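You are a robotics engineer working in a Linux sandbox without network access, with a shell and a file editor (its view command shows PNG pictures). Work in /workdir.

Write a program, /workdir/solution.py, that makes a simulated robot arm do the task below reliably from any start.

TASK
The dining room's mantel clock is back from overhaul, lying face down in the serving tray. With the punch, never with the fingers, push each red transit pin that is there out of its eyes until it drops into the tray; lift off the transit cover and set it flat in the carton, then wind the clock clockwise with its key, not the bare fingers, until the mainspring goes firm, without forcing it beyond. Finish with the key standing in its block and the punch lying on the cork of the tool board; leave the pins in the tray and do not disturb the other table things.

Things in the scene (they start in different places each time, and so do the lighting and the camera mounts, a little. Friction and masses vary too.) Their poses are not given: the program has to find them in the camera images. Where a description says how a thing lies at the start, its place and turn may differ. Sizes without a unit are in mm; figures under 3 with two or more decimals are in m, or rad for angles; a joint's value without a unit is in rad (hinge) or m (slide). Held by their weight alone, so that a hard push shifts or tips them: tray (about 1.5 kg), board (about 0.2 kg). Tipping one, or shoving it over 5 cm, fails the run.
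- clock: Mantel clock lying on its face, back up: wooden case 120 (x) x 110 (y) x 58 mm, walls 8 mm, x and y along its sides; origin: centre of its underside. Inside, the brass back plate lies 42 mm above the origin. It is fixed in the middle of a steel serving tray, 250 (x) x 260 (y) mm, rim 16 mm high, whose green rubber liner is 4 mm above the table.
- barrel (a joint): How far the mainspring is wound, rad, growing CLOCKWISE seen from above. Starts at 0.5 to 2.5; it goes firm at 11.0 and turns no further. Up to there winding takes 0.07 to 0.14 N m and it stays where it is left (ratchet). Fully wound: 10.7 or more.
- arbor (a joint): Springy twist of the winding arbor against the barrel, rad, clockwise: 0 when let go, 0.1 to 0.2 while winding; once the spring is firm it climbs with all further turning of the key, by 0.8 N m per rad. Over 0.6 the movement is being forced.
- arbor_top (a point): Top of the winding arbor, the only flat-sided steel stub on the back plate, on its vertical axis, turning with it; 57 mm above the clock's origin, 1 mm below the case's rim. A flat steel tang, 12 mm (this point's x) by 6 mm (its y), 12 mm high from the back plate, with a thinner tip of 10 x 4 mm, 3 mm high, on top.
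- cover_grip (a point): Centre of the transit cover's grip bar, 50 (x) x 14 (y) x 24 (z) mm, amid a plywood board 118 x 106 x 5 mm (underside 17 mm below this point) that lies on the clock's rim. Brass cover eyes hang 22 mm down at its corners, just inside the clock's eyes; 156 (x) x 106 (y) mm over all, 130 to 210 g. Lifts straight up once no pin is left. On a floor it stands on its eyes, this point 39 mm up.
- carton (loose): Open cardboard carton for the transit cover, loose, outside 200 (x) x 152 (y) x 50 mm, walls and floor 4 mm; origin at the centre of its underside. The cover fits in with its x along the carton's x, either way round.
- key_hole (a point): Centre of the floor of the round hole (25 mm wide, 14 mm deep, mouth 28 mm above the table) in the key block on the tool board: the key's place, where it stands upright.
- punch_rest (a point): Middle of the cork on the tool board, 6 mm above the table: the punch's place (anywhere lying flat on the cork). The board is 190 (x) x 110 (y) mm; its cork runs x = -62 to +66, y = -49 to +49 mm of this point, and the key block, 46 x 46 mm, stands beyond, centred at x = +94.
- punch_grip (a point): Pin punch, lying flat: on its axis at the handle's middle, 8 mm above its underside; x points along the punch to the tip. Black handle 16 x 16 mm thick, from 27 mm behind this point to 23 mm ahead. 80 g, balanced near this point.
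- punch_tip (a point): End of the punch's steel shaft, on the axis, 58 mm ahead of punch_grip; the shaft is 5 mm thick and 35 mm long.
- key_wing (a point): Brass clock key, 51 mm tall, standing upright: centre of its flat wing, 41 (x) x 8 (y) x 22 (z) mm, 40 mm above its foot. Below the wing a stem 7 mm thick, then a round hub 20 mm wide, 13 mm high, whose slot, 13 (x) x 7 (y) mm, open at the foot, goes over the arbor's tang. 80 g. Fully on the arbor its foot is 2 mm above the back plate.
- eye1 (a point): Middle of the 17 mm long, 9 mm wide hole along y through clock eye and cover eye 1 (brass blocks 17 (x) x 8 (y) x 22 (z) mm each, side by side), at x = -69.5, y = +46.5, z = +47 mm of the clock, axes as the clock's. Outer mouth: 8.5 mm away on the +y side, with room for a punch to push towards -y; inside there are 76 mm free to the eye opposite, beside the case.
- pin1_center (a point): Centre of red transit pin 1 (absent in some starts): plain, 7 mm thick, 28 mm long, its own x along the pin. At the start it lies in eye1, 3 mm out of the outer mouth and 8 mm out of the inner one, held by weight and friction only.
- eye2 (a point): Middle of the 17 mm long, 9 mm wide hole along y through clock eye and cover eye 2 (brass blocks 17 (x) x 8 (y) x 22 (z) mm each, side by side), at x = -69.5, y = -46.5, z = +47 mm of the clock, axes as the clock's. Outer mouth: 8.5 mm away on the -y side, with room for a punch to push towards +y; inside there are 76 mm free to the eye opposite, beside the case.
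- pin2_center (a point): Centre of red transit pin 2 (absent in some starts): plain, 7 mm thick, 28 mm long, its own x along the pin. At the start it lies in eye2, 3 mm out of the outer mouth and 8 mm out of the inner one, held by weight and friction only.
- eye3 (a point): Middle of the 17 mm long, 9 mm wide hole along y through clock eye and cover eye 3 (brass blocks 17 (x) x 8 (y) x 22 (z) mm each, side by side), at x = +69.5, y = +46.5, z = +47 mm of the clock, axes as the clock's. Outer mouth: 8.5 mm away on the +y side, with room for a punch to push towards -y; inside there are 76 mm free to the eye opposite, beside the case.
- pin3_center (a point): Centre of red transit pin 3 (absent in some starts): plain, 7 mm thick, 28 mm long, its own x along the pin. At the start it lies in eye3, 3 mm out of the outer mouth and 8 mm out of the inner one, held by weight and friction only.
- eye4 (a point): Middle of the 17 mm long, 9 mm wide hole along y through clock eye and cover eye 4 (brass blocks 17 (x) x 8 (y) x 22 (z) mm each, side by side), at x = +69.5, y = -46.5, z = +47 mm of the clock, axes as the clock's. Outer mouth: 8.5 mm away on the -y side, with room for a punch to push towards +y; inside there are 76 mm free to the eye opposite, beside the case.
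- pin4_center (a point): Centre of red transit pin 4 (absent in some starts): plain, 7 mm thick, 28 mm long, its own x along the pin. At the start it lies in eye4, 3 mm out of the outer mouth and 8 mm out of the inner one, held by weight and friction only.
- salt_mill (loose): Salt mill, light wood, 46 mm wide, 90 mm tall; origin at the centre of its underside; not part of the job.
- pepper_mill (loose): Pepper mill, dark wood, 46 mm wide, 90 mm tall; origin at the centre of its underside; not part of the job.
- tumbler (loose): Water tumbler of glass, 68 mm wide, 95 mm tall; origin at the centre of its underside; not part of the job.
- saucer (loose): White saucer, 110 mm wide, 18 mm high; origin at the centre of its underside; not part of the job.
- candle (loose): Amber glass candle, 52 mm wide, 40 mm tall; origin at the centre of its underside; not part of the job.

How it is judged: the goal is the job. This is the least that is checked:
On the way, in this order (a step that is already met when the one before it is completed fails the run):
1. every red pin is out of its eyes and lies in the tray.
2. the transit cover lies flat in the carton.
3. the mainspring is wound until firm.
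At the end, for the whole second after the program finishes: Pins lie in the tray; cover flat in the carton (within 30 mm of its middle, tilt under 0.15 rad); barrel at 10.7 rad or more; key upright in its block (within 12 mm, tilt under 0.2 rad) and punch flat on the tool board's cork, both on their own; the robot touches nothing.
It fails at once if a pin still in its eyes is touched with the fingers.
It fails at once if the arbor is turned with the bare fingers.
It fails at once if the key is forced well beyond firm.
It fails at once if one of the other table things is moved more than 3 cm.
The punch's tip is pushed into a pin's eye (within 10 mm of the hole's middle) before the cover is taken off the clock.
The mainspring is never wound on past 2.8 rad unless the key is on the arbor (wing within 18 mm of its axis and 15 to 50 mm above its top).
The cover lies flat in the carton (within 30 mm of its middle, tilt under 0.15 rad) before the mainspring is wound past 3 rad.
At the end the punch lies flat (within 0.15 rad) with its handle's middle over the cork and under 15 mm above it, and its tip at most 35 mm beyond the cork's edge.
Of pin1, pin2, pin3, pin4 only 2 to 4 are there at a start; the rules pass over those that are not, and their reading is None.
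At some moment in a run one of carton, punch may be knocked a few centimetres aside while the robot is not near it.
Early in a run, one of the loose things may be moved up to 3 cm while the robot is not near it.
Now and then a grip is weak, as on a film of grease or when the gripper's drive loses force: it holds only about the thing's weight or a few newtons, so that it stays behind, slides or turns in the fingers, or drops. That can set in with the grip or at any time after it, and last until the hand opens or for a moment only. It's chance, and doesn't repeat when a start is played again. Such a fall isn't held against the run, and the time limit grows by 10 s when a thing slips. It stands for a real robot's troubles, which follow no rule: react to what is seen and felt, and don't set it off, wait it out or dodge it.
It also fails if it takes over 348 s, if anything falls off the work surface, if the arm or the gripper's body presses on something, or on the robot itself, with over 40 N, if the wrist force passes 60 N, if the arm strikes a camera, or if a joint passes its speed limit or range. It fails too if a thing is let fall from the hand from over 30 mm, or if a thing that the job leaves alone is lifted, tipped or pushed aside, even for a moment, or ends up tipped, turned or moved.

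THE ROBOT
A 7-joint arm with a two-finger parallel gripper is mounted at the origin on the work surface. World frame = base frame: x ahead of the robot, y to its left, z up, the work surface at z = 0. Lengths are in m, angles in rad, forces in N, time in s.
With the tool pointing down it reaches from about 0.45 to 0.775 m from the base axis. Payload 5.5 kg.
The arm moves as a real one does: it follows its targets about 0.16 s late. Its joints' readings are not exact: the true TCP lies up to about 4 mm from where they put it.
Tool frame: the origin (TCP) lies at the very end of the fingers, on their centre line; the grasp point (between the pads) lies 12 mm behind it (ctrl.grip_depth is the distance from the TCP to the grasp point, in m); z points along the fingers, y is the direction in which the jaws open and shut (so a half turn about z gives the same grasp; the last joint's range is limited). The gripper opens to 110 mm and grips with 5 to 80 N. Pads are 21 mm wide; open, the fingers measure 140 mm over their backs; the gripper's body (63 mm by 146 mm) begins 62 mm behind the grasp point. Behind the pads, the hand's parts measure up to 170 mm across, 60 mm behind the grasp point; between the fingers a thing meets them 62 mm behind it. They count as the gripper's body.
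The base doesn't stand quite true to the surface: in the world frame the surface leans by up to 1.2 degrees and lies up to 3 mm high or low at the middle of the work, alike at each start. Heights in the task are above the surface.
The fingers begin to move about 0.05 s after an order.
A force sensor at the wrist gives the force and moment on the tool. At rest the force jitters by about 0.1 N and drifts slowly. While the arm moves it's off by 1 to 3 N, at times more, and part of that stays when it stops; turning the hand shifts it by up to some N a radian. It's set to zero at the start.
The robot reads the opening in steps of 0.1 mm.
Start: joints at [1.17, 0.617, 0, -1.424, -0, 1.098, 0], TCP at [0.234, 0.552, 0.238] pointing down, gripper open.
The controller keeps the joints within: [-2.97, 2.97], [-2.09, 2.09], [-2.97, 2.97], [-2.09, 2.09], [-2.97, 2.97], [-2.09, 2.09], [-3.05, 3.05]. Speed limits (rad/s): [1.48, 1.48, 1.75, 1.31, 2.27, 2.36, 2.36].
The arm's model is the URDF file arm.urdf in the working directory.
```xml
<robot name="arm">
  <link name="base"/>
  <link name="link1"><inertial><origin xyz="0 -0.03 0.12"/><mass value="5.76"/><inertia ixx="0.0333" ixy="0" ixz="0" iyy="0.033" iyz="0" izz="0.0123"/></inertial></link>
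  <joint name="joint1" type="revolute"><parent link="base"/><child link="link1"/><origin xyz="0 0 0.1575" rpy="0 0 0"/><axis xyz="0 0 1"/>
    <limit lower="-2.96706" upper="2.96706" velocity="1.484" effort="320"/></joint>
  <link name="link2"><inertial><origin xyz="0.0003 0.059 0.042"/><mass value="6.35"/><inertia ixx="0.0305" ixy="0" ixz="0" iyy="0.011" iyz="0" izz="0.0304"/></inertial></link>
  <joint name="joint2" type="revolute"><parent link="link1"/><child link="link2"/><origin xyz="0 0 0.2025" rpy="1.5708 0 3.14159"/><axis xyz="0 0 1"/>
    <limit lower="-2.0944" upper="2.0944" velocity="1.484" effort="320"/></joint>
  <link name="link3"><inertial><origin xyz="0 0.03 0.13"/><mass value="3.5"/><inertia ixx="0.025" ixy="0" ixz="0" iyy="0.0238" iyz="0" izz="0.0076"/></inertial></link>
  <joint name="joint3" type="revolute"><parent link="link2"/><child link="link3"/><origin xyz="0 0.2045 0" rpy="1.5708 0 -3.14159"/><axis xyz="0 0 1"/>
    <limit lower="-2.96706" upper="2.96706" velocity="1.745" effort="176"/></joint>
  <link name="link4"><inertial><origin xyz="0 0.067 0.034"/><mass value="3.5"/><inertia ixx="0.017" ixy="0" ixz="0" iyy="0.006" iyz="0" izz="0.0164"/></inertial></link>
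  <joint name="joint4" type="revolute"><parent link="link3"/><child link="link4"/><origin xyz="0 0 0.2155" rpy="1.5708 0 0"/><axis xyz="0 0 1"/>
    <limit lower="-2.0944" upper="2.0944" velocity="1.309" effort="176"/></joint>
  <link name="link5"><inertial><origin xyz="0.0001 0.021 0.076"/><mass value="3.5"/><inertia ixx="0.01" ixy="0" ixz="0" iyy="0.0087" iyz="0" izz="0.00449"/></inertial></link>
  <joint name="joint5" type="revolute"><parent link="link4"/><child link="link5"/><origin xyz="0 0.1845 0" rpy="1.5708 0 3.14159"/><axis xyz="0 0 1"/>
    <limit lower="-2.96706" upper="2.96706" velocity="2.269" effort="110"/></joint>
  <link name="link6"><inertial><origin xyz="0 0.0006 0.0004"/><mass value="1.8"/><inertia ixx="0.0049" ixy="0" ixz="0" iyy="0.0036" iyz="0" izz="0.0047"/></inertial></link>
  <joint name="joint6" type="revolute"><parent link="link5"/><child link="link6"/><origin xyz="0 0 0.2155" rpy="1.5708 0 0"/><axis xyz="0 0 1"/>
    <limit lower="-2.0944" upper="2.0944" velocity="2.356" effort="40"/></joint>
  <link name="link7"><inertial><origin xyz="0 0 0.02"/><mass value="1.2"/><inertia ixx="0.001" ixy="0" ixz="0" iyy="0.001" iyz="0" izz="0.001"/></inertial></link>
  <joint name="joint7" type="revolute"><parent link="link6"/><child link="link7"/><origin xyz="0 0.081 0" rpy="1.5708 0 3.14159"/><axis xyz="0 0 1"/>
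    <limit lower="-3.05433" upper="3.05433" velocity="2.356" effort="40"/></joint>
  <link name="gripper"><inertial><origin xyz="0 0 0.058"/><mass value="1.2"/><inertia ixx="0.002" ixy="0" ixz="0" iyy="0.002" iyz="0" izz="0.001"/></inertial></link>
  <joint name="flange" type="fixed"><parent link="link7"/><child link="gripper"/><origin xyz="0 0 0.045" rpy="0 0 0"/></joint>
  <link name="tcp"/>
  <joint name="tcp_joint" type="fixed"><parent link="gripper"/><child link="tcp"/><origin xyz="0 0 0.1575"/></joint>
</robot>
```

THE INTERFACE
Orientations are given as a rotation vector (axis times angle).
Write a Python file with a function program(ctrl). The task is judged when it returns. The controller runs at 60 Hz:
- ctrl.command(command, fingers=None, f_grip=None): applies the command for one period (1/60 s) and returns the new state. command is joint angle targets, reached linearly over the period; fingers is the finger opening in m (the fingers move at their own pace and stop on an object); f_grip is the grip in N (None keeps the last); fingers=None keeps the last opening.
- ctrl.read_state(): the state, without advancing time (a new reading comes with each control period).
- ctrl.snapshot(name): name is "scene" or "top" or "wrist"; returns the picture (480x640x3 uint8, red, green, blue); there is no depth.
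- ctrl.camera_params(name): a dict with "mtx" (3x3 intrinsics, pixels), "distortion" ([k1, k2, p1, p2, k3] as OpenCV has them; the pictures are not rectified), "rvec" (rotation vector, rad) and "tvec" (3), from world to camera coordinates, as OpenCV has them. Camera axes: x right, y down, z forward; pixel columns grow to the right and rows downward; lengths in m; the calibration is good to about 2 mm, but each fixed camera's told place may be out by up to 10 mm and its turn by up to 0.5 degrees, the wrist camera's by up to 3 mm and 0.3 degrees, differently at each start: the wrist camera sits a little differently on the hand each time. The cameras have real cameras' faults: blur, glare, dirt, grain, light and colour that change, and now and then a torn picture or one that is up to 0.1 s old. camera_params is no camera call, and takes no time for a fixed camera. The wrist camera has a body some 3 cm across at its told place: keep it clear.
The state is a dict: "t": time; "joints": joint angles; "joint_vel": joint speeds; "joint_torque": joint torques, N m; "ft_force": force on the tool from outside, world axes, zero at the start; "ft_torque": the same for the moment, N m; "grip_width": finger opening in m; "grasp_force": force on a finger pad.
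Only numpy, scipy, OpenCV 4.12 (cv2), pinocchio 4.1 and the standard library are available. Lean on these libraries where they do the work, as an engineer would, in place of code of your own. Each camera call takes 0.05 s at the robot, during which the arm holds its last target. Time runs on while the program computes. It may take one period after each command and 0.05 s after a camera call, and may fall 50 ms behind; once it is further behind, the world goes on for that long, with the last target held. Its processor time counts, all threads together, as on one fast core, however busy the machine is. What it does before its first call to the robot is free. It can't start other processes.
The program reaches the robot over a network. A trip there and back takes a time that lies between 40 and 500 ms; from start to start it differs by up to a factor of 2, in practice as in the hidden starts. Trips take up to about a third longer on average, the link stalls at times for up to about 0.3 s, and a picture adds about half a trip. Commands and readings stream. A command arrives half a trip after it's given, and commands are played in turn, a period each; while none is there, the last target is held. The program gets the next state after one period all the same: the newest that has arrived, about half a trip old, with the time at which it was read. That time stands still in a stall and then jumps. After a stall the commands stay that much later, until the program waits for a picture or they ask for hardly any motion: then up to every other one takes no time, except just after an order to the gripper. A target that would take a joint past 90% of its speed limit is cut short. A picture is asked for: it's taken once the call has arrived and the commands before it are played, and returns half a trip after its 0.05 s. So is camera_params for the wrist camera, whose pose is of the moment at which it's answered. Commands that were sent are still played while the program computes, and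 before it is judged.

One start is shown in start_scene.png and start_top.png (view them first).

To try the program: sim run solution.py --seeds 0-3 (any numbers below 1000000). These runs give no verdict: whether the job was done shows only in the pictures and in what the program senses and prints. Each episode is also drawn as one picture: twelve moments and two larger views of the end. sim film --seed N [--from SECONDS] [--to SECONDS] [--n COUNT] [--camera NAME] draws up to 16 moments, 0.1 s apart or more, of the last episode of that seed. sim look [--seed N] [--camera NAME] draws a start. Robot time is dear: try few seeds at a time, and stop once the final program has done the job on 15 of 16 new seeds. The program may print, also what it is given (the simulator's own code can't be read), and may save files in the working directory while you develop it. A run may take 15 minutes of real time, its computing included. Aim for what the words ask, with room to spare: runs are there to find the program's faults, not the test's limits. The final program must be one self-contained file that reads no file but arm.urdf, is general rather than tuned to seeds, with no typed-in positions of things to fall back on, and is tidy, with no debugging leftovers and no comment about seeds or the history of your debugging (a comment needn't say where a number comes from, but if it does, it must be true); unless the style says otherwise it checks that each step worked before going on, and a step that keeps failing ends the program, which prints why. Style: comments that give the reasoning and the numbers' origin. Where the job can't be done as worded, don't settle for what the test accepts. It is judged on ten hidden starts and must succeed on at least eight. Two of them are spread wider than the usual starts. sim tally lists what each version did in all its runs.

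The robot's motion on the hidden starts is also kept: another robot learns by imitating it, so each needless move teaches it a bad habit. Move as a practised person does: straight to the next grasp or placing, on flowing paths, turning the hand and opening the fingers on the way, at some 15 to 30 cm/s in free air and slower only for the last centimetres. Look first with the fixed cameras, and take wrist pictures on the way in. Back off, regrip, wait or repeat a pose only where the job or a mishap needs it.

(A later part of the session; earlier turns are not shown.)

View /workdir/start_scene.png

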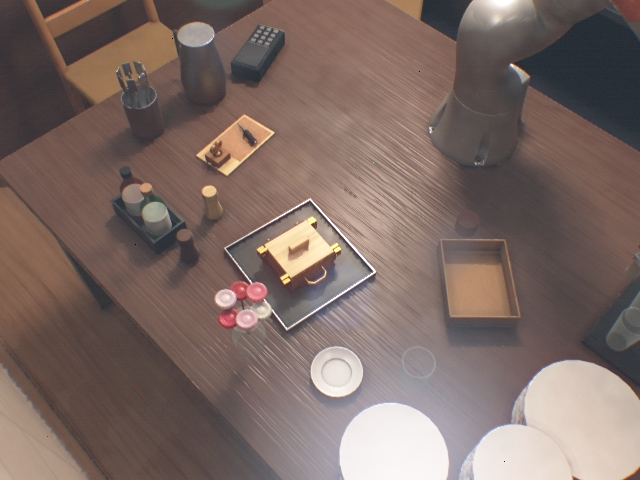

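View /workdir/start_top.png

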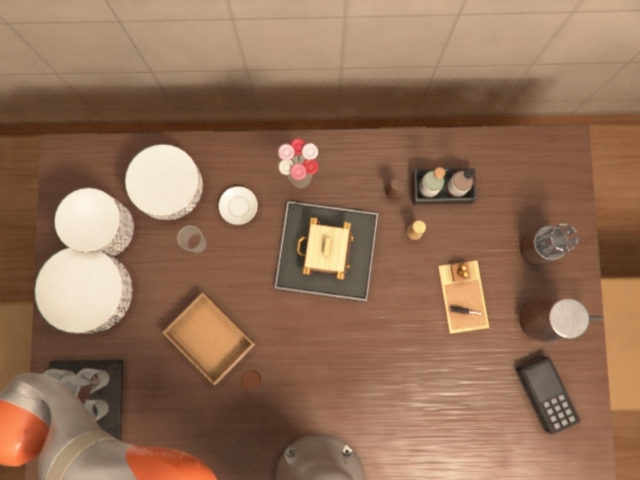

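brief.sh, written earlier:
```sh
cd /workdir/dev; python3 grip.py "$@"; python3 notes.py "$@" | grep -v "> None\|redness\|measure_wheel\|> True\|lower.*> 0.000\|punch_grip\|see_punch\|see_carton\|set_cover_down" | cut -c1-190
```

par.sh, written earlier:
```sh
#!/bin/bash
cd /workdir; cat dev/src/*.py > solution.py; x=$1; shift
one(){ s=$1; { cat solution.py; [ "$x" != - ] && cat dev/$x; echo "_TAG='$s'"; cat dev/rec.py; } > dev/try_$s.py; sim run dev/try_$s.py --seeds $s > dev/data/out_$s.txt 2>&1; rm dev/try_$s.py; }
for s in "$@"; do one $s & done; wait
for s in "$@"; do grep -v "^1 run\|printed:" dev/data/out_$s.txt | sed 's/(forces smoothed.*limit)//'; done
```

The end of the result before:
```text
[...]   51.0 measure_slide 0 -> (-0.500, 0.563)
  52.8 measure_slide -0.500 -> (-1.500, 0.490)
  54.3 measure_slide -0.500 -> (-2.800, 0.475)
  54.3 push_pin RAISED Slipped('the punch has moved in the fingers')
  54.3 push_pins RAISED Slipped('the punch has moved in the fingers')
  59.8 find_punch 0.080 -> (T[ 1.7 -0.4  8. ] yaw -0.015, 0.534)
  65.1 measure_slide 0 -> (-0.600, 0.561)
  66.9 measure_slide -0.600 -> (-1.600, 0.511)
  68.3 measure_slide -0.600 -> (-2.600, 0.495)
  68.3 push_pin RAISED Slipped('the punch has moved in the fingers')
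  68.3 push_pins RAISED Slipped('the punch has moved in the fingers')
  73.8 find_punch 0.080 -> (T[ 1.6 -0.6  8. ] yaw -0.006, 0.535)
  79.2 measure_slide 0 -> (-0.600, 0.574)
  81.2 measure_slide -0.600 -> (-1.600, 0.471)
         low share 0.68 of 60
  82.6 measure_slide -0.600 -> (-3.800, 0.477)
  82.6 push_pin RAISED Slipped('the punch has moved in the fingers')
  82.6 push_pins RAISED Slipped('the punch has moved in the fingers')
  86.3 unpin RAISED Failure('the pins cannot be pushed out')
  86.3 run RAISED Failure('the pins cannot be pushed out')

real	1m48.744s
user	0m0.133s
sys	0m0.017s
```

```bash
cd /workdir/dev; cat src/a_head.py src/b_view.py src/c_outline.py
```

```bash
cd /workdir/dev; cat src/c_parts.py src/d_scene.py
```

```bash
cd /workdir/dev; cat src/e_arm.py; cat rec.py lib.py par.sh brief.sh notes.py pics.py
```

```bash
cd /workdir/dev; cat src/f_job.py
```

```text
"""Unpin, uncover and wind the mantel clock.

The fixed cameras say roughly where things are.  Wrist pictures, taken on the
way in to each grasp or insertion, are matched with the things' outlines and
feed one estimate of the scene and of the robot's own calibration.  The wrist
force and the finger opening tell whether a step has worked.

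The "hand" frame used throughout sits at the TCP with z up along the fingers,
y along the jaws' travel and x towards the wrist camera.  Code is in metres;
shapes are written in millimetres, as in the task's description.
"""
from collections import deque, namedtuple
from copy import copy

import cv2
import numpy as np
import pinocchio as pin
from scipy.ndimage import gaussian_filter1d

MM = 1e-3
PERIOD = 1 / 60
TOOL_TO_HAND = np.diag([-1.0, 1.0, -1.0, 1.0])


class Failure(Exception):
    """A step that keeps failing; the message says why."""


# ---------------------------------------------------------------- geometry

def mm(*values):
    return MM * np.array(values, float)


def wrap(angle, period=2 * np.pi):
    return (angle + period / 2) % period - period / 2


def rigid(xyz=(0, 0, 0), rotvec=(0, 0, 0)):
    T = np.eye(4)
    T[:3, :3] = pin.exp3(np.array(rotvec, float))
    T[:3, 3] = xyz
    return T


def placed(xyz=(0, 0, 0), yaw=0.0, tilt=(0, 0)):
    """A frame turned by yaw about the normal of a surface that leans by tilt."""
    return rigid(xyz, (*tilt, 0)) @ rigid(rotvec=(0, 0, yaw))


def at(T, x=0.0, y=0.0, z=0.0, yaw=0.0):
    """Frame T shifted (mm) along its own axes, then turned."""
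    return T @ placed(mm(x, y, z), yaw)


def yaw_of(T):
    return np.arctan2(T[1, 0] - T[0, 1], T[0, 0] + T[1, 1])


def tilt_of(T):
    return np.array([-T[1, 2], T[0, 2]])


def apply(T, points):
    return points @ T[:3, :3].T + T[:3, 3]


def inverse(T):
    return np.linalg.inv(T)


def seen_from(frame, T):
    """The origin of T in a frame, in mm."""
    return (inverse(frame) @ T)[:3, 3] / MM


def span(half, step):
    """Evenly spaced values from -half to +half."""
    n = int(round(half / step))
    return step * np.arange(-n, n + 1)


def grid(*axes):
    return np.stack(np.meshgrid(*axes, indexing="ij"), -1).reshape(-1, len(axes))


# ---------------------------------------------------------------- pictures

# Colour channels (weights of red, green, blue) in which things stand out.
BRIGHT = (0.4, 0.5, 0.1)
WARM = (1.0, 0.0, -1.0)       # wood, cork and brass against steel, glare and the liner
YELLOW = (0.0, 1.0, -1.0)     # light wood and cardboard against the red-brown table
DARK = (-0.4, -0.5, -0.1)
LIGHT_WOOD = (0.5, 0.7, -0.3)
RED_BROWN = (0.2, -1.0, 0.0)  # cork and the key block against the pale board
GREY_ON_WOOD = (-1.0, 0.0, 1.0)
STEEL_ON_WOOD = (-0.9, 0.0, 1.6)    # wood and cork give about 0 here, whether lit or shaded
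ANY = (0.0, 0.0, 0.0)         # an edge of any colour, either way round


class View:
    """An undistorted picture, scaled to a standard brightness."""

    def __init__(self, picture, params):
        self.K = np.array(params["mtx"], float)
        image = cv2.undistort(picture, self.K, np.array(params["distortion"], float))
        black, white = np.percentile(image[8:-8:4, 8:-8:4], (2, 97))
        self.image = np.float32((image - black) / max(white - black, 15))
        self.told = rigid(params["tvec"], params["rvec"])      # world -> camera
        self.free = np.zeros(image.shape[:2], np.uint8)        # 1 where nothing is in the way
        self.free[8:-8, 8:-8] = 1

    def project(self, points, focal=0.0):
        """Pixels of points in the camera's frame; focal is the focal length's relative error."""
        depth = np.maximum(points[..., 2:], 0.01)
        return points[..., :2] / depth * (np.diag(self.K)[:2] * (1 + focal)) + self.K[:2, 2]

    def hide(self, pixels, margin=6):
        """Leave the convex hull of these pixels out of all matching."""
        hull = cv2.convexHull(np.round(np.clip(pixels, -5000, 5000)).astype(np.int32))
        cv2.fillConvexPoly(self.free, hull, 0)
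        cv2.polylines(self.free, [hull], True, 0, 2 * margin)

    def shows(self, pixels):
        return sample(self.free, pixels[None], cv2.INTER_NEAREST)[0] > 0

    def plan(self, T, xs, ys):
        """The picture redrawn on the plane z = 0 of frame T (given in the camera's frame)."""
        pixels = self.project(apply(T, grid(xs, ys, [0.0])).reshape(len(xs), len(ys), 3))
        plan, free = sample(self.image, pixels), sample(self.free, pixels, cv2.INTER_NEAREST) > 0
        if free.any():
            plan[~free] = plan[free].mean(0)
        return plan


def sample(image, pixels, mode=cv2.INTER_LINEAR):
    return cv2.remap(image, pixels.astype(np.float32), None, mode)


# A thing as seen from straight above: the height at which it is drawn, the
# channels it is matched in, and rectangles (x0, x1, y0, y1, shade), each
# painted over the last.  The first one is the surroundings.
Pattern = namedtuple("Pattern", "height channels rectangles")
TRAY_PATTERN = Pattern(50, (WARM, BRIGHT), [
    (-145, 145, -150, 150, 0.35), (-120, 120, -125, 125, 0.0), (-60, 60, -54, 54, 1.0),
    (-78, 78, 38, 55, 1.0), (-78, 78, -55, -38, 1.0)])
BOARD_PATTERN = Pattern(6, (YELLOW, BRIGHT), [
    (-120, 120, -80, 80, 0.0), (-95, 95, -55, 55, 1.0), (-75, 75, -20, 20, 0.7)])
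BLOCK_PATTERN = Pattern(15, (BRIGHT,), [(-20, 20, -50, 50, 1.0), (-23, 23, -23, 23, 0.0)])
CARTON_PATTERN = Pattern(45, (YELLOW, WARM, BRIGHT), [
    (-122, 122, -98, 98, 0.0), (-100, 100, -76, 76, 1.0)])
PUNCH_PATTERN = Pattern(8, (WARM, (1.0, 0.0, -0.5)), [
    (-45, 62, -12, 12, 1.0), (-27, 23, -7.5, 7.5, 0.0), (23, 58, -2.5, 2.5, 0.3)])
SHAFT_PATTERN = Pattern(8, (STEEL_ON_WOOD,), [
    (-10, 68, -10, 10, 0.0), (23, 28.5, -4, 4, 1.0), (23, 58, -2.5, 2.5, 1.0)])
COVER_PATTERN = Pattern(0, (YELLOW, BRIGHT), [
    (-90, 90, -70, 70, 0.0), (-59, 59, -53, 53, 1.0), (-78, 78, 38, 46, 1.0), (-78, 78, -46, -38, 1.0)])
HALF_TURN = np.arange(0, np.pi, np.pi / 16)
FULL_TURN = np.arange(0, 2 * np.pi, np.pi / 18)


def correlate(view, T, pattern, xs, ys, yaws):
    """Normalised correlation [yaw, x, y] of a pattern standing on frame T (in the camera's frame)."""
    step = xs[1] - xs[0]
    x0, x1, y0, y1, _ = pattern.rectangles[0]
    cells = span(np.hypot(max(-x0, x1), max(-y0, y1)) * MM, step)
    wider = [np.linspace(a[0] + cells[0], a[-1] + cells[-1], len(a) + len(cells) - 1) for a in (xs, ys)]
    plan = view.plan(T @ rigid(mm(0, 0, pattern.height)), *wider)
    layers = [plan @ np.float32(channel) for channel in pattern.channels]
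    X, Y = np.meshgrid(cells / MM, cells / MM, indexing="ij")
    scores = np.zeros((len(yaws), len(xs), len(ys)), np.float32)
    for score, yaw in zip(scores, yaws):
        u, v = X * np.cos(yaw) + Y * np.sin(yaw), Y * np.cos(yaw) - X * np.sin(yaw)
        template, window = np.zeros(X.shape), None
        for x0, x1, y0, y1, shade in pattern.rectangles:
            inside = np.minimum(np.minimum(u - x0, x1 - u), np.minimum(v - y0, y1 - v))
            inside = np.clip(inside * MM / step + 0.5, 0, 1)
            template += inside * (shade - template)
            if window is None:
                template[:], window = shade, np.float32(inside > 0.5)
        template = window * (template - np.average(template, weights=window))
        template = np.float32(template / np.linalg.norm(template))
        for layer in layers:
            product, total, squares = (cv2.matchTemplate(a, b, cv2.TM_CCORR) for a, b in
                                     ((layer, template), (layer, window), (layer * layer, window)))
            # The floor of 0.02 per cell keeps a bare patch of table from scoring.
            spread = squares - total ** 2 / window.sum() + 0.02 ** 2 * window.sum()
            score += product / np.sqrt(spread) / len(layers)
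    return scores


def peak(scores, xs, ys, yaws):
    k, i, j = np.unravel_index(scores.argmax(), scores.shape)
    return placed((xs[i], ys[j], 0), yaws[k]), float(scores[k, i, j])


def match(view, T, pattern, xs, ys, yaws=(0.0,)):
    """The frame, within T, in which a pattern fits best, and its correlation there."""
    return peak(correlate(view, T, pattern, xs, ys, yaws), xs, ys, yaws)


def locate(views, pattern, yaws, taken=()):
    """The frame on the table of a thing within the arm's reach, away from the frames in taken.

    The first view gives the place.  The others only vote, with 2 cm of play,
    as two cameras' told poses disagree by about that much.
    """
    xs, ys = np.arange(0.1, 0.85, 0.008), np.arange(-0.7, 0.7, 0.008)
    scores = correlate(views[0], views[0].told, pattern, xs, ys, yaws)
    for view in views[1:]:
        votes = correlate(view, view.told, pattern, xs, ys, yaws)
        scores += 0.5 * np.array([cv2.dilate(vote, np.ones((5, 5))) for vote in votes])
    X, Y = np.meshgrid(xs, ys, indexing="ij")
    scores[:, abs(np.hypot(X, Y) - 0.6) > 0.25] = -1
    for T in taken:
        scores[:, np.hypot(X - T[0, 3], Y - T[1, 3]) < 0.15] = -1
    rough, _ = peak(scores, xs, ys, yaws)
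    near = span(0.012, 0.003)
    return rough @ match(views[0], views[0].told @ rough, pattern, near, near, span(0.14, 0.02))[0]


# ---------------------------------------------------------------- outlines

# An outline is an array with one row per point on a thing's edges: its place,
# the edge's direction, the direction out of the thing, the colour channel in
# which the thing is the lighter (zeros: any contrast will do), and the height
# of the side face below the edge.
AT, ALONG, OUT, CHANNEL, SIDE = slice(0, 3), slice(3, 6), slice(6, 9), slice(9, 12), 12


def edge(a, b, out, channel, side=0, step=4):
    """Outline of the straight edge from a to b (mm), clear of its corners."""
    a, b = np.array(a, float), np.array(b, float)
    length = np.linalg.norm(b - a)
    along, margin = (b - a) / length, min(1.5, length / 3)
    return np.array([np.r_[MM * (a + s * along), along, out, channel, MM * side]
                     for s in np.linspace(margin, length - margin, max(2, round(length / step)))])


def rectangle(x0, x1, y0, y1, z, channel, side=0, step=4):
    return np.vstack([edge((x0, y0, z), (x0, y1, z), (-1, 0, 0), channel, side, step),
                      edge((x1, y0, z), (x1, y1, z), (1, 0, 0), channel, side, step),
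                      edge((x0, y0, z), (x1, y0, z), (0, -1, 0), channel, side, step),
                      edge((x0, y1, z), (x1, y1, z), (0, 1, 0), channel, side, step)])


def moved(T, outline):
    result = outline.copy()
    result[:, AT] = apply(T, outline[:, AT])
    result[:, ALONG], result[:, OUT] = outline[:, ALONG] @ T[:3, :3].T, outline[:, OUT] @ T[:3, :3].T
    return result


def box(x0, x1, y0, y1, z0, z1):
    return MM * grid((x0, x1), (y0, y1), (z0, z1))


def cylinder(axis, start, end, radius, centre=(0, 0)):
    """Points on the end circles of a cylinder along axis 0, 1 or 2 (mm)."""
    angles = np.linspace(0, 2 * np.pi, 24, endpoint=False)
    ring = radius * np.c_[np.cos(angles), np.sin(angles)] + centre
    return MM * np.vstack([np.insert(ring, axis, level, axis=1) for level in (start, end)])


def silhouette(view, T, parts, step=2.5):
    """Outline of convex parts [(points, channel)] as seen with their frame at T."""
    hulls, rows = [], []
    eye = inverse(T)[:3, 3]
    for points, _ in parts:
        pixels = np.float32(view.project(apply(T, points)))
        order = cv2.convexHull(pixels, returnPoints=False)[:, 0]
        hulls.append((points[order], pixels[order]))
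    for index, ((corners, pixels), (_, channel)) in enumerate(zip(hulls, parts)):
        corners, pixels = np.vstack([corners, corners[:1]]), np.vstack([pixels, pixels[:1]])
        run = np.r_[0, np.cumsum(np.linalg.norm(np.diff(pixels, axis=0), axis=1))]
        marks = np.arange(step / 2, run[-1], step)
        k = np.searchsorted(run, marks) - 1
        along = corners[k + 1] - corners[k]
        at = corners[k] + along * ((marks - run[k]) / (run[k + 1] - run[k]))[:, None]
        out = np.cross(along, at - eye)
        out *= np.sign(np.sum(out * (at - corners.mean(0)), 1))[:, None]
        keep = [all(cv2.pointPolygonTest(other, (float(u), float(v)), True) < -1.5
                    for j, (_, other) in enumerate(hulls) if j != index)
                for u, v in view.project(apply(T, at))]
        rows.append(np.c_[at, unit(along), unit(out), np.tile((*channel, 0), (len(at), 1))][keep])
    return np.vstack(rows)


def unit(vectors):
    return vectors / (np.linalg.norm(vectors, axis=-1, keepdims=True) + 1e-12)


def cover_outline():
    """The cover's board and its eyes' arms, in the clock's frame (board top at z = 63)."""
    rows = []
    for s in (1, -1):
        rows += [edge((59 * s, -34, 63), (59 * s, 34, 63), (s, 0, 0), LIGHT_WOOD, 5),
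                 edge((-57, 53 * s, 63), (57, 53 * s, 63), (0, s, 0), LIGHT_WOOD, 5)]
        for t in (1, -1):
            rows += [edge((78 * s, 38 * t, 63), (78 * s, 46 * t, 63), (s, 0, 0), LIGHT_WOOD, 27, 2),
                     edge((62 * s, 38 * t, 63), (78 * s, 38 * t, 63), (0, -t, 0), LIGHT_WOOD, 27, 2)]
    return np.vstack(rows)


def clock_eyes_outline():
    return np.vstack([row for s in (1, -1) for t in (1, -1) for row in (
        edge((78 * s, 47 * t, 58), (78 * s, 55 * t, 58), (s, 0, 0), LIGHT_WOOD, 22, 2),
        edge((62 * s, 55 * t, 58), (78 * s, 55 * t, 58), (0, t, 0), LIGHT_WOOD, 22, 2))])


def finger_outline(opening):
    """Edges of both fingers in the hand's frame.  The pads' thickness (3 mm) and
    length (25 mm) were read off wrist pictures."""
    rows = []
    for s in (1, -1):
        face, joint, back = (s * (opening / MM / 2 + y) for y in (0, 3, 14.8))
        rows += [edge((10.5, joint, 0), (10.5, back, 0), (0, 0, -1), ANY, step=2),
                 edge((10.5, face, 0), (10.5, joint, 0), (0, 0, -1), DARK),
                 edge((10.5, joint, 0), (10.5, joint, 25), (0, s, 0), DARK),
                 edge((10.3, back, 0), (10.3, back, 45), (0, s, 0), ANY, step=6),
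                 edge((-10.5, face, 25), (-10.5, joint, 25), (-1, 0, 0), DARK)]
        if opening > 0.025:     # closer than this, the pads' faces are seen edge on
            rows += [edge((-10.5, face, 0), (10.5, face, 0), (0, -s, 0), ANY),
                     edge((-10.5, face, 0), (-10.5, face, 25), (0, -s, 0), ANY)]
    return np.vstack(rows)


COVER = cover_outline()
CLOCK_EYES = clock_eyes_outline()
COVERED_CLOCK = np.vstack([COVER, CLOCK_EYES])
# The board's frame is at punch_rest; its ends were measured against the cork in wrist pictures.
BOARD = rectangle(-70, 120, -55, 55, 0, LIGHT_WOOD, 6, 5)
BOARD = BOARD[(BOARD[:, 0] < 0.119) | (abs(BOARD[:, 1]) > 0.03)]     # the key block hides this part
CORK = rectangle(-62, 66, -49, 49, 0, RED_BROWN, step=8)
BLOCK = rectangle(71, 117, -23, 23, 22, RED_BROWN, 22)
# The rim is a thin light line; the edges on both its sides count.
CARTON = np.vstack([rectangle(-100, 100, -76, 76, 50, LIGHT_WOOD, step=8),
                    rectangle(-96, 96, -72, 72, 50, DARK, step=8)])


def in_picture(view, T, outline, focal=0.0):
    """Pixels and outward pixel normals of an outline whose frame is at T."""
    at = outline[:, AT]
    pixels, ahead, outside = (view.project(apply(T, at + MM * shift), focal)
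                              for shift in (0, outline[:, ALONG], outline[:, OUT]))
    normals = unit(ahead - pixels)[:, ::-1] * (1, -1)
    return pixels, normals * np.sign(np.sum((outside - pixels) * normals, 1))[:, None]


def crisp(view, T, outline, limit=1.0):
    """Without the edges whose side face shows: lit or shaded, it would pass for the edge."""
    pixels, normals = in_picture(view, T, outline)
    foot = view.project(apply(T, outline[:, AT] - outline[:, SIDE, None] * (0, 0, 1)))
    return outline[np.sum((foot - pixels) * normals, 1) < limit]


def visible(view, T, outline):
    return outline[view.shows(in_picture(view, T, outline)[0])]


def contrast(change, channels):
    """How well colour changes across edges (inside minus outside) suit the edges' channels."""
    signed = np.sum(change * channels, -1)
    return np.where(np.any(channels, -1), signed, 0.5 * np.linalg.norm(change, axis=-1))


def search(view, T, outline, shifts, turns=(0.0,), blur=1.5):
    """Try an outline at every shift and turn (about z) in its own frame.

    Returns the best frame and its score: the share of the outline's points
    that lie on a clear edge.
    """
    image = cv2.GaussianBlur(view.image, (0, 0), blur)
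    scale = 2.5 * blur / 8          # a step of height 1 gives a slope of 1
    slopes = [cv2.Sobel(image, -1, dx, 1 - dx, scale=scale) for dx in (1, 0)]
    for slope in slopes:
        slope[view.free == 0] = 0
    best = (-np.inf, T)
    for turn in turns:
        turned = moved(placed(yaw=turn), outline)
        normals = np.float32(in_picture(view, T, turned)[1])
        points = np.float32(apply(T, turned[:, AT])) + np.float32(shifts @ T[:3, :3].T)[:, None]
        pixels = view.project(points)
        change = -sum(sample(slope, pixels) * normals[:, k, None] for k, slope in enumerate(slopes))
        strength = contrast(change, np.float32(outline[:, CHANNEL]))
        scores = np.mean(strength / (abs(strength) + 0.1), 1)
        if scores.max() > best[0]:
            best = (float(scores.max()), T @ placed(shifts[scores.argmax()], turn))
    return best[1], best[0]


def find_edges(view, T, outline, reach, focal=0.0):
    """The best edge within reach (pixels) of each point: (pixels, normals, weights)."""
    pixels, normals = in_picture(view, T, outline, focal)
    steps = span(reach + 2, 0.5)
    lines = pixels[:, None] + normals[:, None] * steps[:, None]
    tangents = (normals[:, ::-1] * (1, -1))[:, None]
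    profile = sum(sample(view.image, lines + k * tangents, cv2.INTER_CUBIC) for k in (-2, -1, 0, 1, 2)) / 5
    change = profile[:, :-6] + profile[:, 1:-5] + profile[:, 2:-4] \
        - profile[:, 4:-2] - profile[:, 5:-1] - profile[:, 6:]
    strength, steps = contrast(change / 2, outline[:, None, CHANNEL]), steps[3:-3]
    peaks = (strength[:, 1:-1] >= strength[:, :-2]) & (strength[:, 1:-1] > strength[:, 2:])
    rank = peaks * strength[:, 1:-1] * np.exp(-0.5 * (steps[1:-1] / reach) ** 2)
    rows, k = np.arange(len(outline)), rank.argmax(1) + 1
    before, top, after = (strength[rows, k + d] for d in (-1, 0, 1))
    offset = steps[k] + 0.5 * np.clip(0.5 * (before - after) / (before - 2 * top + after - 1e-9), -1, 1)
    weights = (rank.max(1) > 0) * top ** 2 / (top ** 2 + 0.06 ** 2)
    return pixels + normals * offset[:, None], normals, weights


def adjust(view, outline, frame, mean, covariance, start=None, focal=lambda x: 0.0):
    """Fit parameters x, with a Gaussian prior, so that the outline at frame(x) lies on edges.

    Returns x, its covariance, and the share of the points that found an edge
    within a pixel.  Each point counts as good to one pixel only, since
    neighbours share their errors.  Light bleeds into dark, so one more unknown,
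    of about 0.3 pixel, shifts all edges towards their dark side.
    """
    x = np.r_[mean if start is None else start, 0.0]
    mean, n = np.r_[mean, 0.0], len(mean)
    prior = np.zeros((n + 1, n + 1))
    prior[:n, :n], prior[n, n] = inverse(covariance), 1 / 0.3 ** 2
    polarity = np.sign(outline[:, CHANNEL] @ BRIGHT)

    def misfit(x):
        pixels = view.project(apply(frame(x[:n]), outline[:, AT]), focal(x))
        return np.sum((pixels - found) * normals, 1) + x[n] * polarity

    for reach in (4, 2.5, 2):
        found, normals, weights = find_edges(view, frame(x[:n]), outline, reach, focal(x))
        errors = misfit(x)
        slopes = np.array([misfit(x + 1e-5 * d) - errors for d in np.eye(n + 1)]).T / 1e-5
        step = np.zeros(n + 1)
        for scale in (reach, reach / 2, reach / 3, reach / 3):
            weighted = slopes.T * (weights / (1 + ((errors + slopes @ step) / scale) ** 2))
            information = weighted @ slopes + prior
            step = -np.linalg.solve(information, weighted @ errors + prior @ (x - mean))
        x += step
    return x[:n], inverse(information)[:n, :n], float(np.mean((abs(misfit(x)) < 1) & (weights > 0.25)))


def refine(view, T, outline, doubt):
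    """The small motion, in its own frame, that brings an outline at T onto edges; and the share found.

    doubt holds the standard deviations of its three shifts (mm) and three turns (rad).
    """
    if len(outline) < 10:
        return np.eye(4), 0.0
    deviations = np.r_[mm(*doubt[:3]), doubt[3:]] + 1e-6
    x, _, share = adjust(view, outline, lambda x: T @ rigid(x[:3], x[3:]), np.zeros(6), np.diag(deviations ** 2))
    return rigid(x[:3], x[3:]), share
```

```text

# ---------------------------------------------------------------- small parts
# Sizes that the task's description lacks (the punch's collar, the key's round
# lobes, the ratchet wheel) were read off wrist pictures.

PUNCH_PARTS = [(cylinder(0, -26, 20, 7.6), GREY_ON_WOOD), (cylinder(0, 18, 28.5, 5), STEEL_ON_WOOD),
               (cylinder(0, 28.5, 58, 2.5), STEEL_ON_WOOD)]
# Held, the black handle is lost against the liner; the tip and the bright collar's back still show.
PUNCH_ENDS = np.vstack([edge((58, -2.5, -1.5), (58, 2.5, -1.5), (1, 0, 0), ANY, step=0.8),
                        edge((23, -3.5, 4.7), (23, 3.5, 4.7), (-1, 0, 0), BRIGHT, step=1)])
PUNCH_SHAFT = np.vstack([edge((34, 2.5 * s, 0), (58, 2.5 * s, 0), (0, s, 0), GREY_ON_WOOD, step=2) for s in (1, -1)])
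# The key's frame is at its wing's centre.
KEY_WING = [(cylinder(1, -4, 4, 11, (x, 0)), ANY) for x in (-9.5, 9.5)]
KEY_HUB = [(cylinder(2, -40, -29, 10), WARM)]
KEY_PLACE = (94, 0, 48)     # on the board: hole floor 14 + wing centre 40 - cork 6
# From the side brass mirrors the wood around it; only the tops of the lobes are reliably yellow.
WING_PATTERN = Pattern(9, ((-0.45, 1.0, -0.55), YELLOW), [(-19, 19, -11, 11, 0.0), (-17, 17, -4, 4, 1.0)])
# The tang stands in the middle of a steel ratchet wheel and points at one of its teeth.
WHEEL_RADIUS, WHEEL_HEIGHT, WHEEL_TEETH = 17.8, 43.5, 20
WHEEL_PATTERN = Pattern(WHEEL_HEIGHT, (YELLOW,), [
    (-23, 23, -23, 23, 1.0), (-17, 17, -8, 8, 0.0), (-13, 13, -13, 13, 0.0), (-8, 8, -17, 17, 0.0)])


def find_punch(view, surface, reach):
    """The frame, within a surface (given in the camera's frame), of the punch lying on it; and a score.

    Its dark handle shows on wood and its steel shaft on anything.  Either
    pattern may settle on a shadow or a rim, so the outline judges between the
    best few places.
    """
    xs, best = span(reach, 0.002), (None, -1.0)
    maps = [correlate(view, surface, pattern, xs, xs, FULL_TURN) for pattern in (PUNCH_PATTERN, SHAFT_PATTERN)]
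    for scores in maps * 4:
        rough, _ = peak(scores, xs, xs, FULL_TURN)
        scores[np.ix_(abs(wrap(FULL_TURN - yaw_of(rough))) < 1, *(abs(xs - c) < 0.025 for c in rough[:2, 3]))] = -1
        T = surface @ at(rough, z=8)
        outline = np.vstack([silhouette(view, T, PUNCH_PARTS), PUNCH_ENDS[-7:]])
        T, score = search(view, T, outline, MM * grid(span(8, 1), span(7, 1), [0]), span(0.15, 0.03), 1)
        if score > best[1]:
            motion, _ = refine(view, T, visible(view, T, outline), (1, 1, 0, 0, 0, 0.02))
            best = (inverse(surface) @ T @ motion, score)
        if score > 0.4:
            break
    return best


def measure_slide(view, T, outline, x):
    """How far (mm) a held thing's outline lies along x of frame T, if it is clearly not within a
    millimetre of x; and the score where it was found."""
    (near, here), (far, there) = (search(view, T, outline, MM * grid(xs, [0], [0]), blur=1)
                                  for xs in (x + span(1, 0.1), span(14, 0.2)))
    found, score = (far, there) if there > here + 0.08 else (near, here)
    return seen_from(T, found)[0], score


def find_wing(view, T):
    """The turn of a key that stands upright at T, and a score."""
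    near = span(0.002, 0.001)
    found, score = match(view, T, WING_PATTERN, near, near, np.arange(0, np.pi, np.pi / 60))
    return yaw_of(found), score


def pin_redness(view, clock, eye):
    """How much redder the place of a pin's inner end (y = 30 to 38) is than the gap just beyond it."""
    sx, sy = eye
    pin, gap = (sample(view.image, view.project(apply(clock, MM * grid(
        sx * (70 + span(2.5, 0.5)), sy * (y + span(1.2, 0.4)), [48])))[None])[0].mean(0) for y in (32.2, 26.5))
    return float((pin - gap) @ (1, -1, 0))


def measure_wheel(view, clock, centre):
    """The ratchet wheel's centre, the angle of a tooth, and the share of its rim that was found.

    Along each ray from the centre, the amount of steel-grey gives the rim's
    radius.  Its once-a-turn ripple is the centre's error; its ripple at the
    teeth's rate gives their angle.
    """
    angles, radii = np.arange(160) * np.pi / 80, WHEEL_RADIUS + span(4.5, 0.25)
    rays = np.c_[np.cos(angles), np.sin(angles)]
    basis = np.c_[rays, np.cos(WHEEL_TEETH * angles), np.sin(WHEEL_TEETH * angles), np.ones(len(angles))]
    for _ in range(3):
        xy = centre + MM * rays[:, None] * radii[:, None]
        pixels = view.project(apply(clock, np.insert(xy, 2, WHEEL_HEIGHT * MM, axis=2)))
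        colour = sample(view.image, pixels)
        brass = colour @ YELLOW / (colour @ BRIGHT + 0.1)      # a ratio, so that shadows drop out
        inner, outer = (gaussian_filter1d(part.mean(1), 2, mode="wrap")[:, None]
                        for part in (brass[:, :7], brass[:, -7:]))
        rim = 0.25 * np.sum(((outer - brass) / np.maximum(outer - inner, 1e-3))[:, 6:-6] - 0.5, 1)
        usable = view.shows(pixels[:, -1]) & view.shows(pixels[:, 0]) \
            & ((outer - inner)[:, 0] > 0.4 * np.median(outer - inner))
        fit = np.zeros(5)
        for scale in (3, 1, 0.5, 0.4):
            weighted = basis.T * (usable / (1 + ((rim - basis @ fit) / scale) ** 2))
            fit = np.linalg.solve(weighted @ basis + 1e-3 * np.eye(5), weighted @ rim)
        centre = centre + MM * fit[:2]
    share = np.mean(usable & (abs(rim - basis @ fit) < 0.7))
    return centre, np.arctan2(fit[3], fit[2]) / WHEEL_TEETH, share


def find_arbor(view, clock):
    """The arbor's frame in the clock's, and how well each of the ten ways it may point suits the picture."""
    rough, _ = match(view, clock, WHEEL_PATTERN, span(0.04, 0.001), span(0.036, 0.001))
    centre, tooth, share = measure_wheel(view, clock, rough[:2, 3])
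    if share < 0.5:
        return None
    # Averaged along the right direction, the tang's long edges stay sharp.
    yaws, steps = tooth + np.arange(WHEEL_TEETH // 2) * 2 * np.pi / WHEEL_TEETH, span(0.0045, 0.0003)
    sharpness = np.array([np.sum(np.diff(
        view.plan(clock @ placed((*centre, 55.5 * MM), yaw), steps, steps).mean(0) @ BRIGHT) ** 2) for yaw in yaws])
    return centre, yaws, sharpness / sharpness.max()


# ---------------------------------------------------------------- the estimate

class Kinematics:
    def __init__(self):
        self.model = pin.buildModelFromUrdf("arm.urdf")
        self.data = self.model.createData()
        self.tcp = self.model.getFrameId("tcp")

    def hand(self, joints):
        pin.framesForwardKinematics(self.model, self.data, joints)
        return self.data.oMf[self.tcp].homogeneous @ TOOL_TO_HAND

    def solve(self, T, joints):
        """Joint angles for hand pose T, from a near guess.  Joint 3 stays put: the elbow is kept up."""
        joints, used = joints.copy(), [0, 1, 3, 4, 5, 6]
        for _ in range(10):
            now = self.hand(joints)
            error = np.r_[T[:3, 3] - now[:3, 3], pin.log3(T[:3, :3] @ now[:3, :3].T)]
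            if abs(error).max() < 1e-6:
                return joints
            J = pin.computeFrameJacobian(self.model, self.data, joints, self.tcp, pin.LOCAL_WORLD_ALIGNED)
            joints[used] += np.linalg.solve(J[:, used], error)
        raise Failure(f"the arm cannot reach {T[:3, 3].round(3)}")


def walls(x, y, thickness, top):
    return [(-x, x, y - thickness, y, top), (-x, x, -y, thickness - y, top),
            (x - thickness, x, -y, y, top), (-x, thickness - x, -y, y, top)]


class Scene:
    """One Gaussian estimate of the robot's calibration, the table's lean and the big things' poses.

    Estimating them together makes the errors cancel where it matters, between
    the fingers and the thing in front of them.
    """
    JOINTS, MOUNT, FOCAL, TILT = slice(0, 7), slice(7, 13), 13, slice(14, 16)
    THINGS = {"clock": slice(16, 20), "board": slice(20, 24), "carton": slice(24, 28)}   # x, y, z, yaw

    def __init__(self, kinematics, camera_on_hand):
        self.kinematics, self.camera_on_hand = kinematics, camera_on_hand
        self.x = np.zeros(28)
        self.fingers_seen = False
        # What a finger could come down on, as blocks (x0, x1, y0, y1, top) in each thing's frame.
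        self.relief = {
            "board": [(-70, 120, -55, 55, 0), (71, 117, -23, 23, 22)],
            "clock": [(-125, 125, -130, 130, 0), *walls(125, 130, 4, 12), (-60, 60, -55, 55, 63),
                      (-78, 78, 38, 55, 63), (-78, 78, -55, -38, 63), (-25, 25, -7, 7, 87)],
            "carton": [(-100, 100, -76, 76, 4), *walls(100, 76, 4, 50)]}
        # Standard deviations, about half the limits stated for the robot: joint readings (4 mm at
        # the TCP), the wrist camera's place, turn and focal length (2 mm in 200), the table's lean.
        self.P = np.diag(np.r_[[0.002] * 7, [0.0018] * 3, [0.003] * 3, 0.005, [0.012] * 2, [1.0] * 12] ** 2)

    def place(self, name, T):
        """Start a thing afresh from a rough pose."""
        block = self.THINGS[name]
        self.x[block] = *T[:3, 3], yaw_of(T)
        self.P[block, :] = self.P[:, block] = 0
        self.P[block, block] = np.diag([0.02, 0.02, 0.007, 0.1]) ** 2

    def pose(self, name, x=None):
        x = self.x if x is None else x
        thing = x[self.THINGS[name]]
        return placed(thing[:3], thing[3], x[self.TILT])

    def hand(self, joints, x=None):
        return self.kinematics.hand(joints + (self.x if x is None else x)[self.JOINTS])

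    def hand_in_camera(self, x=None):
        mount = (self.x if x is None else x)[self.MOUNT]
        return inverse(rigid(mount[:3]) @ self.camera_on_hand @ rigid(rotvec=mount[3:]))

    def world_in_camera(self, view, x=None):
        return self.hand_in_camera(x) @ inverse(self.hand(view.joints, x))

    def in_camera(self, view, name, x=None):
        return self.world_in_camera(view, x) @ self.pose(name, x)

    def zoom(self, view):
        """A copy of a wrist view that projects with the estimated focal length."""
        result = copy(view)
        result.K = view.K @ np.diag([1 + self.x[self.FOCAL]] * 2 + [1])
        return result

    def update(self, view, outline, frame, start):
        """Take in the edges of an outline at frame(x), if well over half of them are found."""
        x, P, share = adjust(view, outline, frame, self.x, self.P, start, focal=lambda x: x[self.FOCAL])
        if share < 0.55:
            return False
        self.x, self.P = x, P
        return True

    def see_fingers(self, view):
        """Calibrate the camera's mount on the fingers; the first time they must be searched for."""
        outline, start, T = finger_outline(view.opening), self.x.copy(), self.hand_in_camera()
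        if not self.fingers_seen:
            found, _ = search(view, T, outline, MM * grid(span(4, 0.5), span(4, 0.5), span(3, 1)), blur=1)
            start[self.MOUNT][:3] -= MM * seen_from(T, found)
        self.fingers_seen |= self.update(view, outline, self.hand_in_camera, start)

    def see(self, view, name, outline, reach=0.0, turn=0.0):
        """Find a thing within reach (m) and turn (rad) of where it is thought to be."""
        zoomed, block = self.zoom(view), self.THINGS[name]
        T = self.in_camera(view, name)
        if reach:
            shifts = span(reach, max(2 * MM, reach / 14))
            rough = crisp(zoomed, T, outline, 5)
            T, _ = search(zoomed, T, rough[::2], grid(shifts, shifts, [0]), span(turn, 0.05), 3)
            T, _ = search(zoomed, T, rough, MM * grid(span(4, 1), span(4, 1), span(8, 4)), span(0.04, 0.02))
        outline = visible(zoomed, T, crisp(zoomed, T, outline))
        start, world = self.x.copy(), inverse(self.world_in_camera(view)) @ T
        start[block] = *world[:3, 3], start[block][3] + wrap(yaw_of(world) - start[block][3])
        # It may have slid, and the arm's own error changes a little from pose to pose.
        self.P[block, block] += np.diag([max(reach, 0.4 * MM)] * 2 + [0.2 * MM, max(turn, 0.003)]) ** 2
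        return len(outline) >= 20 and self.update(view, outline, lambda x: self.in_camera(view, name, x), start)

    def headroom(self, points):
        """How far (mm) each point is above whatever stands below it."""
        board = apply(inverse(self.pose("board")), points) / MM
        clock = apply(inverse(self.pose("clock")), points) / MM
        # The table's height is best known from the nearer of the two.
        room = np.where(np.hypot(*board.T[:2]) < np.hypot(*clock.T[:2]), board[:, 2] + 6, clock[:, 2] + 4)
        for name, blocks in self.relief.items():
            x, y, z = apply(inverse(self.pose(name)), points).T / MM
            for x0, x1, y0, y1, top in blocks:
                room = np.where((x0 < x) & (x < x1) & (y0 < y) & (y < y1), np.minimum(room, z - top), room)
        return room

    def ground(self, T):
        """Frame T laid flat on whatever stands below it."""
        flat = placed(T[:3, 3], yaw_of(T), self.x[self.TILT])
        return at(flat, z=-self.headroom(flat[None, :3, 3])[0])
```

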